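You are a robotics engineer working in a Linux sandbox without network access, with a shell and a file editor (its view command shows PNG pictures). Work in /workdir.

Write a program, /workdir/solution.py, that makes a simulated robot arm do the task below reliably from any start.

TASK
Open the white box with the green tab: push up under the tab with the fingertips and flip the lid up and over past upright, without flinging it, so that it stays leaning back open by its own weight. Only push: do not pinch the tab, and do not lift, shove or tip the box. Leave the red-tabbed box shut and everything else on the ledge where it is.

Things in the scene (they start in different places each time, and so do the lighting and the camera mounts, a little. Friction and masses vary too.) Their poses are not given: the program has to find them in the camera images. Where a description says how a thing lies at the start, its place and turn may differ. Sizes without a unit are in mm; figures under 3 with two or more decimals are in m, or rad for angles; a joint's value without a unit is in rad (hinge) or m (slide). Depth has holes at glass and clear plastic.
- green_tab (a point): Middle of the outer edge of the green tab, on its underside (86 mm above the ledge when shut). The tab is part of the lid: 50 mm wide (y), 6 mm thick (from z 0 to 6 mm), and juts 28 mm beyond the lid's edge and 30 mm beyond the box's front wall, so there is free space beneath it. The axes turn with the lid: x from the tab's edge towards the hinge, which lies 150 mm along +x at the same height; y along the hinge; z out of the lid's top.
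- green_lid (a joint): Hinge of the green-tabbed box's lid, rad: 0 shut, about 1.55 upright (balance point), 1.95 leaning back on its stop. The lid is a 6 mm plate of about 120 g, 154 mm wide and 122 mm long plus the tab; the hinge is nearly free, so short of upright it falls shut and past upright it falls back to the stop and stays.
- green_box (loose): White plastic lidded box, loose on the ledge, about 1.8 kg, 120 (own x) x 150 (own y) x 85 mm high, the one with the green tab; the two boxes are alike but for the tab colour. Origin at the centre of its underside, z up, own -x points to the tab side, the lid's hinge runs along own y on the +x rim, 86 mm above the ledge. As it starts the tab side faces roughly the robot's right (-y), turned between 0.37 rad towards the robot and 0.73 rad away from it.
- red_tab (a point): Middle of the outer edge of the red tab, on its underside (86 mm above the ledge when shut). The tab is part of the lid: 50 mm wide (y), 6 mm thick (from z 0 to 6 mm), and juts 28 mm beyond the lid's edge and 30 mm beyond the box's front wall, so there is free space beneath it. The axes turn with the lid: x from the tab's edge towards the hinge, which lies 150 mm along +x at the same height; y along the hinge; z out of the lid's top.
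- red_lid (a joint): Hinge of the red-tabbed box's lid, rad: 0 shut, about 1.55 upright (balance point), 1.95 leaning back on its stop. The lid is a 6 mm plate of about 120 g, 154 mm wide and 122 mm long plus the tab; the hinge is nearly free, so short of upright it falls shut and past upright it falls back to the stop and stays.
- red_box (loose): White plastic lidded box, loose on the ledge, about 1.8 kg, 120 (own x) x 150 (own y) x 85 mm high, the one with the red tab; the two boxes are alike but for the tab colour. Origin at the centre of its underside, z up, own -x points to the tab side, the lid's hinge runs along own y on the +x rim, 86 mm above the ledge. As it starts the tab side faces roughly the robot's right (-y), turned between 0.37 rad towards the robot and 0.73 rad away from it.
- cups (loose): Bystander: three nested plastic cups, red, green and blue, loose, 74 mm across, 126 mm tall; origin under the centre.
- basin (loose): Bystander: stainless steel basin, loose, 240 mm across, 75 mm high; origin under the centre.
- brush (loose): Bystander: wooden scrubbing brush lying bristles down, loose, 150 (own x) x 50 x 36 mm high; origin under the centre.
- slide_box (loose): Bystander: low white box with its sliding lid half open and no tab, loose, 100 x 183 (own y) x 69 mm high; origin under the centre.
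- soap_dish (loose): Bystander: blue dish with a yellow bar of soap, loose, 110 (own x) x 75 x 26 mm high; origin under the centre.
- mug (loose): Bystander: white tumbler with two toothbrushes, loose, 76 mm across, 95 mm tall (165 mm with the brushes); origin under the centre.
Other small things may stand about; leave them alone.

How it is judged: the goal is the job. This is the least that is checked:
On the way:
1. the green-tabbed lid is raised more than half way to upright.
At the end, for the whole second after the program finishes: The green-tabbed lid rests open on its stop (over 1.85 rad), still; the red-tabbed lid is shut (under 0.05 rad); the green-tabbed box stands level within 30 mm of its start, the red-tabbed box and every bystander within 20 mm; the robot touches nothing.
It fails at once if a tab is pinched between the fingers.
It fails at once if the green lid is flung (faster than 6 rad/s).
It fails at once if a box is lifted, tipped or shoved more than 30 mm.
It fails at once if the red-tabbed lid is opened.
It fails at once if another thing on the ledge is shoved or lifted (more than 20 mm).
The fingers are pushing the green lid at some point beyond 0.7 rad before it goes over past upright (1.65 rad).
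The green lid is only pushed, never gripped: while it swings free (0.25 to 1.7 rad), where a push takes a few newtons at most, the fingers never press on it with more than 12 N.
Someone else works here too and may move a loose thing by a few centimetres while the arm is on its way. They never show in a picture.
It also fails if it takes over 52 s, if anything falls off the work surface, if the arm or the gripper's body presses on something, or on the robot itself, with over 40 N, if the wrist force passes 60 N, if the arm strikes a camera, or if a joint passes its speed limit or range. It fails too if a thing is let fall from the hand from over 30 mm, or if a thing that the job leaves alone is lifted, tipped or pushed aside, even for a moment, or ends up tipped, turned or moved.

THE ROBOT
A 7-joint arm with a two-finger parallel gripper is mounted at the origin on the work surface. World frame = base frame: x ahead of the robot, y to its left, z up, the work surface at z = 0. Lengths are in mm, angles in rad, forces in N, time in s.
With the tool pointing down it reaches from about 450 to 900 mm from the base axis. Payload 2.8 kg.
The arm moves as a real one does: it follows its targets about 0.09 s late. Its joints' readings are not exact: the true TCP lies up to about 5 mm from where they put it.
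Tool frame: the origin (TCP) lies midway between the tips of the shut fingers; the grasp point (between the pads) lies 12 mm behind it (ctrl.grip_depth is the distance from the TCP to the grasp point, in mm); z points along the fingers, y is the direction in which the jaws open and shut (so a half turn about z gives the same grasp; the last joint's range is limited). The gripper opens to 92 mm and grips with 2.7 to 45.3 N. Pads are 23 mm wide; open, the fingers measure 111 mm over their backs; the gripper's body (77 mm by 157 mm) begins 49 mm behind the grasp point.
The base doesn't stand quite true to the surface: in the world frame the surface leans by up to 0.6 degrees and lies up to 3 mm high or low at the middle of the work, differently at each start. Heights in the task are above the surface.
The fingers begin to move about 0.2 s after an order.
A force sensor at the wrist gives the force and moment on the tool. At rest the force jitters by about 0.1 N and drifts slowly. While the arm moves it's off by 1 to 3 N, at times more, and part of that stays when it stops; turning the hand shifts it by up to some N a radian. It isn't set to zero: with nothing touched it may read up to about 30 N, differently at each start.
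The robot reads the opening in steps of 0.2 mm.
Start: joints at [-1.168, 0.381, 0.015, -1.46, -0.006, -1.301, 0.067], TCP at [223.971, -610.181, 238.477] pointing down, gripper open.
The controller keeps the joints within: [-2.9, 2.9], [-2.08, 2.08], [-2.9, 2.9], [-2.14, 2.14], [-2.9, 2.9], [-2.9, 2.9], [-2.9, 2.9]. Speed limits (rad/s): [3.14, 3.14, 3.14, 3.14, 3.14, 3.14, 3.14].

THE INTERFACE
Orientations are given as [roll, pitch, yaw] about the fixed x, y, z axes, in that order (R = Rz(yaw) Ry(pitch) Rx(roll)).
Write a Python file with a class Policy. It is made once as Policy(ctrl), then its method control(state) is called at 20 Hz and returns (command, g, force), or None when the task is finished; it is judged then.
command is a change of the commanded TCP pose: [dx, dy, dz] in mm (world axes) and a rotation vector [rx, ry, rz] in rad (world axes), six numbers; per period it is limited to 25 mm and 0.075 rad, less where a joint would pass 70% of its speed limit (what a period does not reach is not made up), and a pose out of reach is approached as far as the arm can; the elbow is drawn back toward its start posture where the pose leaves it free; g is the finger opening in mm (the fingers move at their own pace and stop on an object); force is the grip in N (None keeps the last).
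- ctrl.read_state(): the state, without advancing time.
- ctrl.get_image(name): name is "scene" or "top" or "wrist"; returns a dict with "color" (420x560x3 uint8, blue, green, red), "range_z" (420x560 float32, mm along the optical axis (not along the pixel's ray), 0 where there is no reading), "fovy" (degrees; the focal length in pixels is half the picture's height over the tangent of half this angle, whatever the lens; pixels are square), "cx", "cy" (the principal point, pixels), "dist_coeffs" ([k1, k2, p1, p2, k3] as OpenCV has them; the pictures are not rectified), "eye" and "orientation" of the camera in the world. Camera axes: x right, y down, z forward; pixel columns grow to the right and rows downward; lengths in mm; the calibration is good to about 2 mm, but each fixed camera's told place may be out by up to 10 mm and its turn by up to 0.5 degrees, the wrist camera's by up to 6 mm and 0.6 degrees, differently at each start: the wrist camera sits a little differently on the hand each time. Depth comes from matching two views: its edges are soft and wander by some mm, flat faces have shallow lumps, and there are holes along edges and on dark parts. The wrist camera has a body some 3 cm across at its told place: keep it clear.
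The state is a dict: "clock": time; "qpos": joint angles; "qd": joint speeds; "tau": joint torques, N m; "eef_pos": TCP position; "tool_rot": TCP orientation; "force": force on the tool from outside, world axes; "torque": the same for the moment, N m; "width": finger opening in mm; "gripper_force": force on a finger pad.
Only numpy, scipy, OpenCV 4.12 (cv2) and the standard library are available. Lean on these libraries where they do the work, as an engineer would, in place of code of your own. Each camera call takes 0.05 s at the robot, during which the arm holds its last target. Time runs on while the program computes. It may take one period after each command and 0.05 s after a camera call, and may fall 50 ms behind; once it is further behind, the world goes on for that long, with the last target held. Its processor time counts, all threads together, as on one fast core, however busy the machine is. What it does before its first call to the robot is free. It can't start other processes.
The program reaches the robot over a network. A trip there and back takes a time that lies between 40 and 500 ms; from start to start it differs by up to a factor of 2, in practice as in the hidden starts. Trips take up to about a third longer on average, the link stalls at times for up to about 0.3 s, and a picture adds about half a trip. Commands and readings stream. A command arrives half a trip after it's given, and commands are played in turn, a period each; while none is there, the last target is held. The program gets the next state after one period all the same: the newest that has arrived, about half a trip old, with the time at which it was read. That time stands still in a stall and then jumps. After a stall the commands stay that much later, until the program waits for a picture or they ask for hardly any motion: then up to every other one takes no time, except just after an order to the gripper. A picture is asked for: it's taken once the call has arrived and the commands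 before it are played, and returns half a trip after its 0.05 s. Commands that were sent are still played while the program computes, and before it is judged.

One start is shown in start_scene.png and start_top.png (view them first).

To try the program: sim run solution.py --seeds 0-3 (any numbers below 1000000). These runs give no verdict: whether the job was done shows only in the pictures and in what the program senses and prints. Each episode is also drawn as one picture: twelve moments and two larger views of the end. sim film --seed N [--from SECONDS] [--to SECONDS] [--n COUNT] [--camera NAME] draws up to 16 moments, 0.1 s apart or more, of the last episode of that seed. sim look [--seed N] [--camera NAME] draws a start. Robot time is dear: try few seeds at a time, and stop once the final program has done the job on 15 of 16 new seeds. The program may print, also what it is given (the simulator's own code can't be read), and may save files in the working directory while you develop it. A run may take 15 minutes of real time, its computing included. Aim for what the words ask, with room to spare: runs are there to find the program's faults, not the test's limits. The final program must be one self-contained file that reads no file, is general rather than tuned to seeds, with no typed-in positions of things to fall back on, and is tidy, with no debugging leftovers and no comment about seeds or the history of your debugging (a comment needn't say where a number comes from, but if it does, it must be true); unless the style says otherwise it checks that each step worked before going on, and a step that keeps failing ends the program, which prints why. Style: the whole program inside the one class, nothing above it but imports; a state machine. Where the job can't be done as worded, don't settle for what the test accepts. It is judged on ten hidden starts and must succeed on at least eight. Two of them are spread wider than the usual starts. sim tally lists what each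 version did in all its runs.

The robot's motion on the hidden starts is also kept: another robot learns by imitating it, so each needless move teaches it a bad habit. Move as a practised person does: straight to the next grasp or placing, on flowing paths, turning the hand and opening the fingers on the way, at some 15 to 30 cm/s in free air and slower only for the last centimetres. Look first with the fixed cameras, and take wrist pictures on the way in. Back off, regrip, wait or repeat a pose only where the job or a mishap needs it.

View /workdir/start_scene.png

View /workdir/start_top.png

```bash
cd /workdir; ls -la; sim --help; sim run --help; sim film --help; sim look --help; nproc; python3 -V
```

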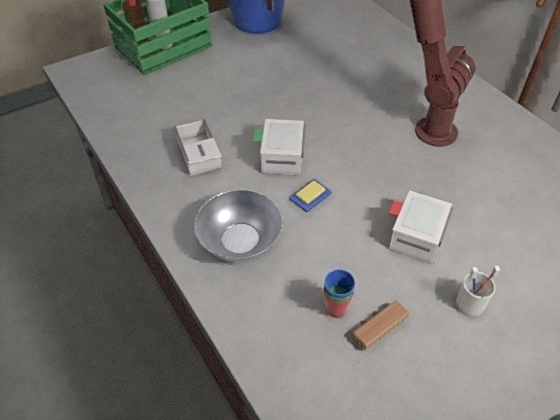

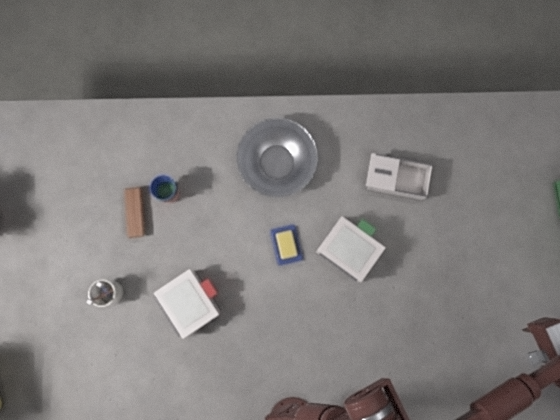

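```text
total 624
drwxr-xr-x  3 agent agent   4096 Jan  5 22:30 .
drwxr-xr-x 23 root  root    4096 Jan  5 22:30 ..
drwxr-xr-x  2 agent agent   4096 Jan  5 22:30 pics
-rw-r--r--  1 agent agent 322307 Jan  1  1970 start_scene.png
-rw-r--r--  1 agent agent 302457 Jan  1  1970 start_top.png
usage: sim [-h] {run,look,film,tally} ...

positional arguments:
  {run,look,film,tally}

options:
  -h, --help            show this help message and exit
usage: sim run [-h] [--seeds SEEDS] [--film] program

positional arguments:
  program

options:
  -h, --help     show this help message and exit
  --seeds SEEDS
  --film
usage: sim film [-h] [--seed SEED] [--from START] [--to STOP] [--n N]
                [--camera CAMERA]

options:
  -h, --help       show this help message and exit
  --seed SEED
  --from START
  --to STOP
  --n N
  --camera CAMERA
usage: sim look [-h] [--seed SEED] [--camera CAMERA]

options:
  -h, --help       show this help message and exit
  --seed SEED
  --camera CAMERA
4
Python 3.13.15
```

```bash
cd /workdir; mkdir -p data; cat > probe.py <<'E'
import numpy as np, pickle, time, os
class Policy:
    def __init__(s, ctrl):
        s.c=ctrl
    def control(s, st):
        d={'st':st}
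        for n in ('top','scene','wrist'):
            d[n]=s.c.get_image(n)
            print(n,{k:v for k,v in d[n].items() if k not in('color','range_z')}, s.c.read_state()['clock'])
        print(st, [a for a in dir(s.c) if a[0]!='_'])
        pickle.dump(d,open('data/p_%d.pkl'%int(abs(d['top']['eye'][0])*1000),'wb'))
        return None
E
time sim run probe.py --seeds 0-5; ls data pics
```

```text
seed 0: ran (1.77 s)
  peaks (forces smoothed over 0.04 s; joint_speed as a share of its limit): {'wrist_N': 0.18, 'joint_speed': 0.0}
  printed:
    top {'fovy': 40.902511494973254, 'cx': 271.2773326234412, 'cy': 206.93058014302778, 'dist_coeffs': array([0.01892196, 0.        , 0.        , 0.        , 0.        ]), 'eye': array([ 410.29323655,   33.00555395, 1689.20530455]), 'orientation': array([-3.01683264,  0.00506084, -1.58097441])} 0.125
    scene {'fovy': 40.486296254498114, 'cx': 290.1788642894958, 'cy': 198.52385531586418, 'dist_coeffs': array([0.04594341, 0.        , 0.        , 0.        , 0.        ]), 'eye': array([1173.81982907,  887.12940931, 1301.86848707]), 'orientation': array([-2.45132383, -0.01404309,  2.54417718])} 0.2833
    wrist {'fovy': 64.86576796702438, 'cx': 277.5120464537977, 'cy': 212.4175998453367, 'dist_coeffs': array([-0.05209579,  0.        ,  0.        ,  0.        ,  0.        ]), 'eye': array([ 250.44265311, -672.84967706,  377.53939759]), 'orientation': array([ 2.87531748e+00,  1.01290175e-03, -2.78685168e+00])} 0.4417
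    {'clock': 0.0, 'qpos': array([-1.1657943 ,  0.38369541,  0.01772936, -1.46254465, -0.00573042,
           -1.29834324,  0.06825365]), 'qd': array([-0.00276491, -0.00222257, -0.00217984,  0.00075389,  0.00196388,
            0.00545536,  0.00012724]), 'tau': array([-8.56329228e-02, -2.09316673e+01, -1.08764923e+00,  9.74868799e+00,
           -9.00038577e-01, -8.53908168e-03,  3.11094847e-02]), 'eef_pos': array([ 226.4128676 , -609.12018623,  235.33284812]), 'tool_rot': array([-3.14067291e+00,  2.99975336e-03, -1.21604625e+00]), 'force': array([  5.70197274,  11.03457088, -18.48771411]), 'torque': array([ 0.35873897, -0.01851742,  0.09800713]), 'gripper_force': 0.0, 'width': 91.575} ['MotionError', 'get_image', 'grip_depth', 'read_state']
seed 1: ran (1.74 s)
  peaks (forces smoothed over 0.04 s; joint_speed as a share of its limit): {'wrist_N': 0.18, 'joint_speed': 0.0}
  printed:
    top {'fovy': 40.902511494973254, 'cx': 271.2773326234412, 'cy': 206.93058014302778, 'dist_coeffs': array([0.01892196, 0.        , 0.        , 0.        , 0.        ]), 'eye': array([ 401.67237301,   55.4248664 , 1706.04991099]), 'orientation': array([-3.01844648,  0.00658978, -1.59074666])} 0.1167
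    scene {'fovy': 40.486296254498114, 'cx': 290.1788642894958, 'cy': 198.52385531586418, 'dist_coeffs': array([0.04594341, 0.        , 0.        , 0.        , 0.        ]), 'eye': array([1188.45803522,  874.80105055, 1247.023439  ]), 'orientation': array([-2.44218824, -0.01205358,  2.52880426])} 0.2583
    wrist {'fovy': 64.86576796702438, 'cx': 277.5120464537977, 'cy': 212.4175998453367, 'dist_coeffs': array([-0.05209579,  0.        ,  0.        ,  0.        ,  0.        ]), 'eye': array([ 247.97958362, -673.74764875,  377.5380234 ]), 'orientation': array([ 2.87529929e+00,  1.09363636e-03, -2.79022265e+00])} 0.4083
    {'clock': 0.0, 'qpos': array([-1.16944223,  0.38372436,  0.01764657, -1.46260689, -0.00579946,
           -1.29827892,  0.06783378]), 'qd': array([-0.00207897, -0.00125223,  0.00379627,  0.00350555,  0.00232832,
            0.00255911,  0.00153546]), 'tau': array([ 1.36315753e-01, -2.09583591e+01, -8.33253276e-01,  9.81157043e+00,
           -8.16732703e-01,  6.22800870e-04,  3.87330340e-02]), 'eef_pos': array([ 224.12098152, -609.95657678,  235.29077737]), 'tool_rot': array([-3.14077009e+00,  3.02014782e-03, -1.21933226e+00]), 'force': array([  1.66405573, -10.46583403,  -4.76585703]), 'torque': array([ 0.02788347, -0.01041623,  0.01898295]), 'gripper_force': 0.0, 'width': 91.575} ['MotionError', 'get_image', 'grip_depth', 'read_state']
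seed 2: ran (1.67 s)
  peaks (forces smoothed over 0.04 s; joint_speed as a share of its limit): {'wrist_N': 0.17, 'joint_speed': 0.0}
  printed:
    top {'fovy': 40.902511494973254, 'cx': 271.2773326234412, 'cy': 206.93058014302778, 'dist_coeffs': array([0.01892196, 0.        , 0.        , 0.        , 0.        ]), 'eye': array([ 399.46776591,   57.64138354, 1713.36672987]), 'orientation': array([-3.00870996, -0.01142308, -1.5569343 ])} 0.1
    scene {'fovy': 40.486296254498114, 'cx': 290.1788642894958, 'cy': 198.52385531586418, 'dist_coeffs': array([0.04594341, 0.        , 0.        , 0.        , 0.        ]), 'eye': array([1189.36165369,  894.86350435, 1282.74287561]), 'orientation': array([-2.44460928,  0.01206223,  2.52736675])} 0.225
    wrist {'fovy': 64.86576796702438, 'cx': 277.5120464537977, 'cy': 212.4175998453367, 'dist_coeffs': array([-0.05209579,  0.        ,  0.        ,  0.        ,  0.        ]), 'eye': array([ 250.28891112, -672.40053875,  379.55726955]), 'orientation': array([ 2.87810856e+00,  1.16508635e-03, -2.78688649e+00])} 0.35
    {'clock': 0.0, 'qpos': array([-1.16570513,  0.38091981,  0.01777089, -1.46252198, -0.00575607,
           -1.29826185,  0.06831139]), 'qd': array([ 2.29434358e-03,  7.97852582e-04,  2.06094078e-03, -2.53410348e-03,
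            2.13184199e-04,  7.01723163e-04,  1.66133302e-05]), 'tau': array([-2.14944029e-01, -2.49490854e+01, -1.04708612e+00,  9.76465872e+00,
           -8.69815828e-01, -1.63348717e-01, -5.46365564e-03]), 'eef_pos': array([ 226.47042508, -609.06227837,  237.14428204]), 'tool_rot': array([-3.14053566e+00,  1.22983374e-04, -1.21596937e+00]), 'force': array([ -0.42564784,  -4.0323216 , -15.85135374]), 'torque': array([ 0.0949412 , -0.2345882 ,  0.05603905]), 'gripper_force': 0.0, 'width': 91.575} ['MotionError', 'get_image', 'grip_depth', 'read_state']
seed 3: ran (1.71 s)
  peaks (forces smoothed over 0.04 s; joint_speed as a share of its limit): {'wrist_N': 0.34, 'joint_speed': 0.0}
  printed:
    top {'fovy': 40.902511494973254, 'cx': 271.2773326234412, 'cy': 206.93058014302778, 'dist_coeffs': array([0.01892196, 0.        , 0.        , 0.        , 0.        ]), 'eye': array([ 398.04966068,   48.05347393, 1709.98559137]), 'orientation': array([-3.02456273,  0.00412544, -1.54730894])} 0.1083
    scene {'fovy': 40.486296254498114, 'cx': 290.1788642894958, 'cy': 198.52385531586418, 'dist_coeffs': array([0.04594341, 0.        , 0.        , 0.        , 0.        ]), 'eye': array([1179.424445  ,  885.51708246, 1283.82545139]), 'orientation': array([-2.44754095,  0.01357495,  2.53560085])} 0.2417
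    wrist {'fovy': 64.86576796702438, 'cx': 277.5120464537977, 'cy': 212.4175998453367, 'dist_coeffs': array([-0.05209579,  0.        ,  0.        ,  0.        ,  0.        ]), 'eye': array([ 250.83153101, -672.65161963,  377.4266034 ]), 'orientation': array([ 2.87516879,  0.00371318, -2.78767486])} 0.3833
    {'clock': 0.0, 'qpos': array([-1.16562154,  0.38373553,  0.01770213, -1.46255576, -0.00304992,
           -1.29825748,  0.06840115]), 'qd': array([-2.10100186e-03,  6.37408322e-04, -2.57839778e-03, -2.34438391e-05,
           -1.28155973e-03, -2.70540889e-03, -5.04351572e-04]), 'tau': array([-3.54868663e-01, -2.10723926e+01, -1.17276008e+00,  9.68802996e+00,
           -5.25181117e-01, -1.02234169e-02,  4.47224564e-02]), 'eef_pos': array([ 227.19480261, -608.76525077,  235.20128179]), 'tool_rot': array([-3.13810711,  0.00314301, -1.21676743]), 'force': array([ 5.19203887, -0.04610647,  0.43559145]), 'torque': array([-0.00605642, -0.06976384,  0.03796721]), 'gripper_force': 0.0, 'width': 91.575} ['MotionError', 'get_image', 'grip_depth', 'read_state']
seed 4: ran (1.69 s)
  peaks (forces smoothed over 0.04 s; joint_speed as a share of its limit): {'wrist_N': 0.02, 'joint_speed': 0.0}
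  printed:
    top {'fovy': 40.902511494973254, 'cx': 271.2773326234412, 'cy': 206.93058014302778, 'dist_coeffs': array([0.01892196, 0.        , 0.        , 0.        , 0.        ]), 'eye': array([ 399.45962427,   43.81978684, 1710.32328864]), 'orientation': array([-3.01440568,  0.00832356, -1.5615305 ])} 0.1083
    scene {'fovy': 40.486296254498114, 'cx': 290.1788642894958, 'cy': 198.52385531586418, 'dist_coeffs': array([0.04594341, 0.        , 0.        , 0.        , 0.        ]), 'eye': array([1196.80665418,  915.3340098 , 1279.04900208]), 'orientation': array([-2.42356913e+00, -7.56430401e-04,  2.51638437e+00])} 0.2417
    wrist {'fovy': 64.86576796702438, 'cx': 277.5120464537977, 'cy': 212.4175998453367, 'dist_coeffs': array([-0.05209579,  0.        ,  0.        ,  0.        ,  0.        ]), 'eye': array([ 248.11435052, -673.14109235,  379.41182768]), 'orientation': array([ 2.87788612,  0.00386356, -2.79092216])} 0.3667
    {'clock': 0.0, 'qpos': array([-1.16942695,  0.38091956,  0.01766638, -1.46254559, -0.00307779,
           -1.29829163,  0.06778451]), 'qd': array([-0.00126975, -0.00173475, -0.00149273,  0.0002404 ,  0.00075339,
           -0.00028075,  0.00019111]), 'tau': array([ 1.11257447e-01, -2.51109157e+01, -9.01145611e-01,  9.78285718e+00,
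           -5.44604367e-01,  3.56198755e-02, -5.58556911e-03]), 'eef_pos': array([ 224.81816409, -609.56267086,  237.03593267]), 'tool_rot': array([-3.13800463e+00,  3.49872238e-04, -1.21998159e+00]), 'force': array([-12.89320282,  -1.05541028,  -3.91319281]), 'torque': array([-0.05013259,  0.34985109,  0.10265368]), 'gripper_force': 0.0, 'width': 91.575} ['MotionError', 'get_image', 'grip_depth', 'read_state']
seed 5: ran (1.65 s)
  peaks (forces smoothed over 0.04 s; joint_speed as a share of its limit): {'wrist_N': 0.21, 'joint_speed': 0.0}
  printed:
    top {'fovy': 40.902511494973254, 'cx': 271.2773326234412, 'cy': 206.93058014302778, 'dist_coeffs': array([0.01892196, 0.        , 0.        , 0.        , 0.        ]), 'eye': array([ 399.89050831,   50.46546847, 1694.16904097]), 'orientation': array([-3.01895193e+00, -2.82766070e-03, -1.58962564e+00])} 0.1
    scene {'fovy': 40.486296254498114, 'cx': 290.1788642894958, 'cy': 198.52385531586418, 'dist_coeffs': array([0.04594341, 0.        , 0.        , 0.        , 0.        ]), 'eye': array([1182.0672507 ,  873.67036187, 1284.96806425]), 'orientation': array([-2.44435054, -0.02140568,  2.57487196])} 0.2167
    wrist {'fovy': 64.86576796702438, 'cx': 277.5120464537977, 'cy': 212.4175998453367, 'dist_coeffs': array([-0.05209579,  0.        ,  0.        ,  0.        ,  0.        ]), 'eye': array([ 250.7846163 , -672.64981623,  377.44415368]), 'orientation': array([ 2.87514936,  0.00374185, -2.78747016])} 0.3333
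    {'clock': 0.0, 'qpos': array([-1.16580771,  0.3836936 ,  0.01768052, -1.46258408, -0.00307607,
           -1.29832771,  0.06803633]), 'qd': array([-0.00227975, -0.00365627,  0.00117619,  0.00148689,  0.00132798,
           -0.00310769, -0.00215862]), 'tau': array([-9.29009149e-02, -2.09018244e+01, -1.08114568e+00,  9.70788371e+00,
           -5.57076226e-01, -1.00254896e-02,  5.26811547e-02]), 'eef_pos': array([ 227.04848041, -608.78314642,  235.21717211]), 'tool_rot': array([-3.13814369,  0.00319602, -1.21660138]), 'force': array([  2.55642681, -12.99027068,  -2.52865764]), 'torque': array([-0.88117835, -0.09608973, -0.38494405]), 'gripper_force': 0.0, 'width': 91.575} ['MotionError', 'get_image', 'grip_depth', 'read_state']
6 run
data:
p_398049.pkl
p_399459.pkl
p_399467.pkl
p_399890.pkl
p_401672.pkl
p_410293.pkl

pics:

real	0m5.495s
user	0m0.011s
sys	0m0.011s
```

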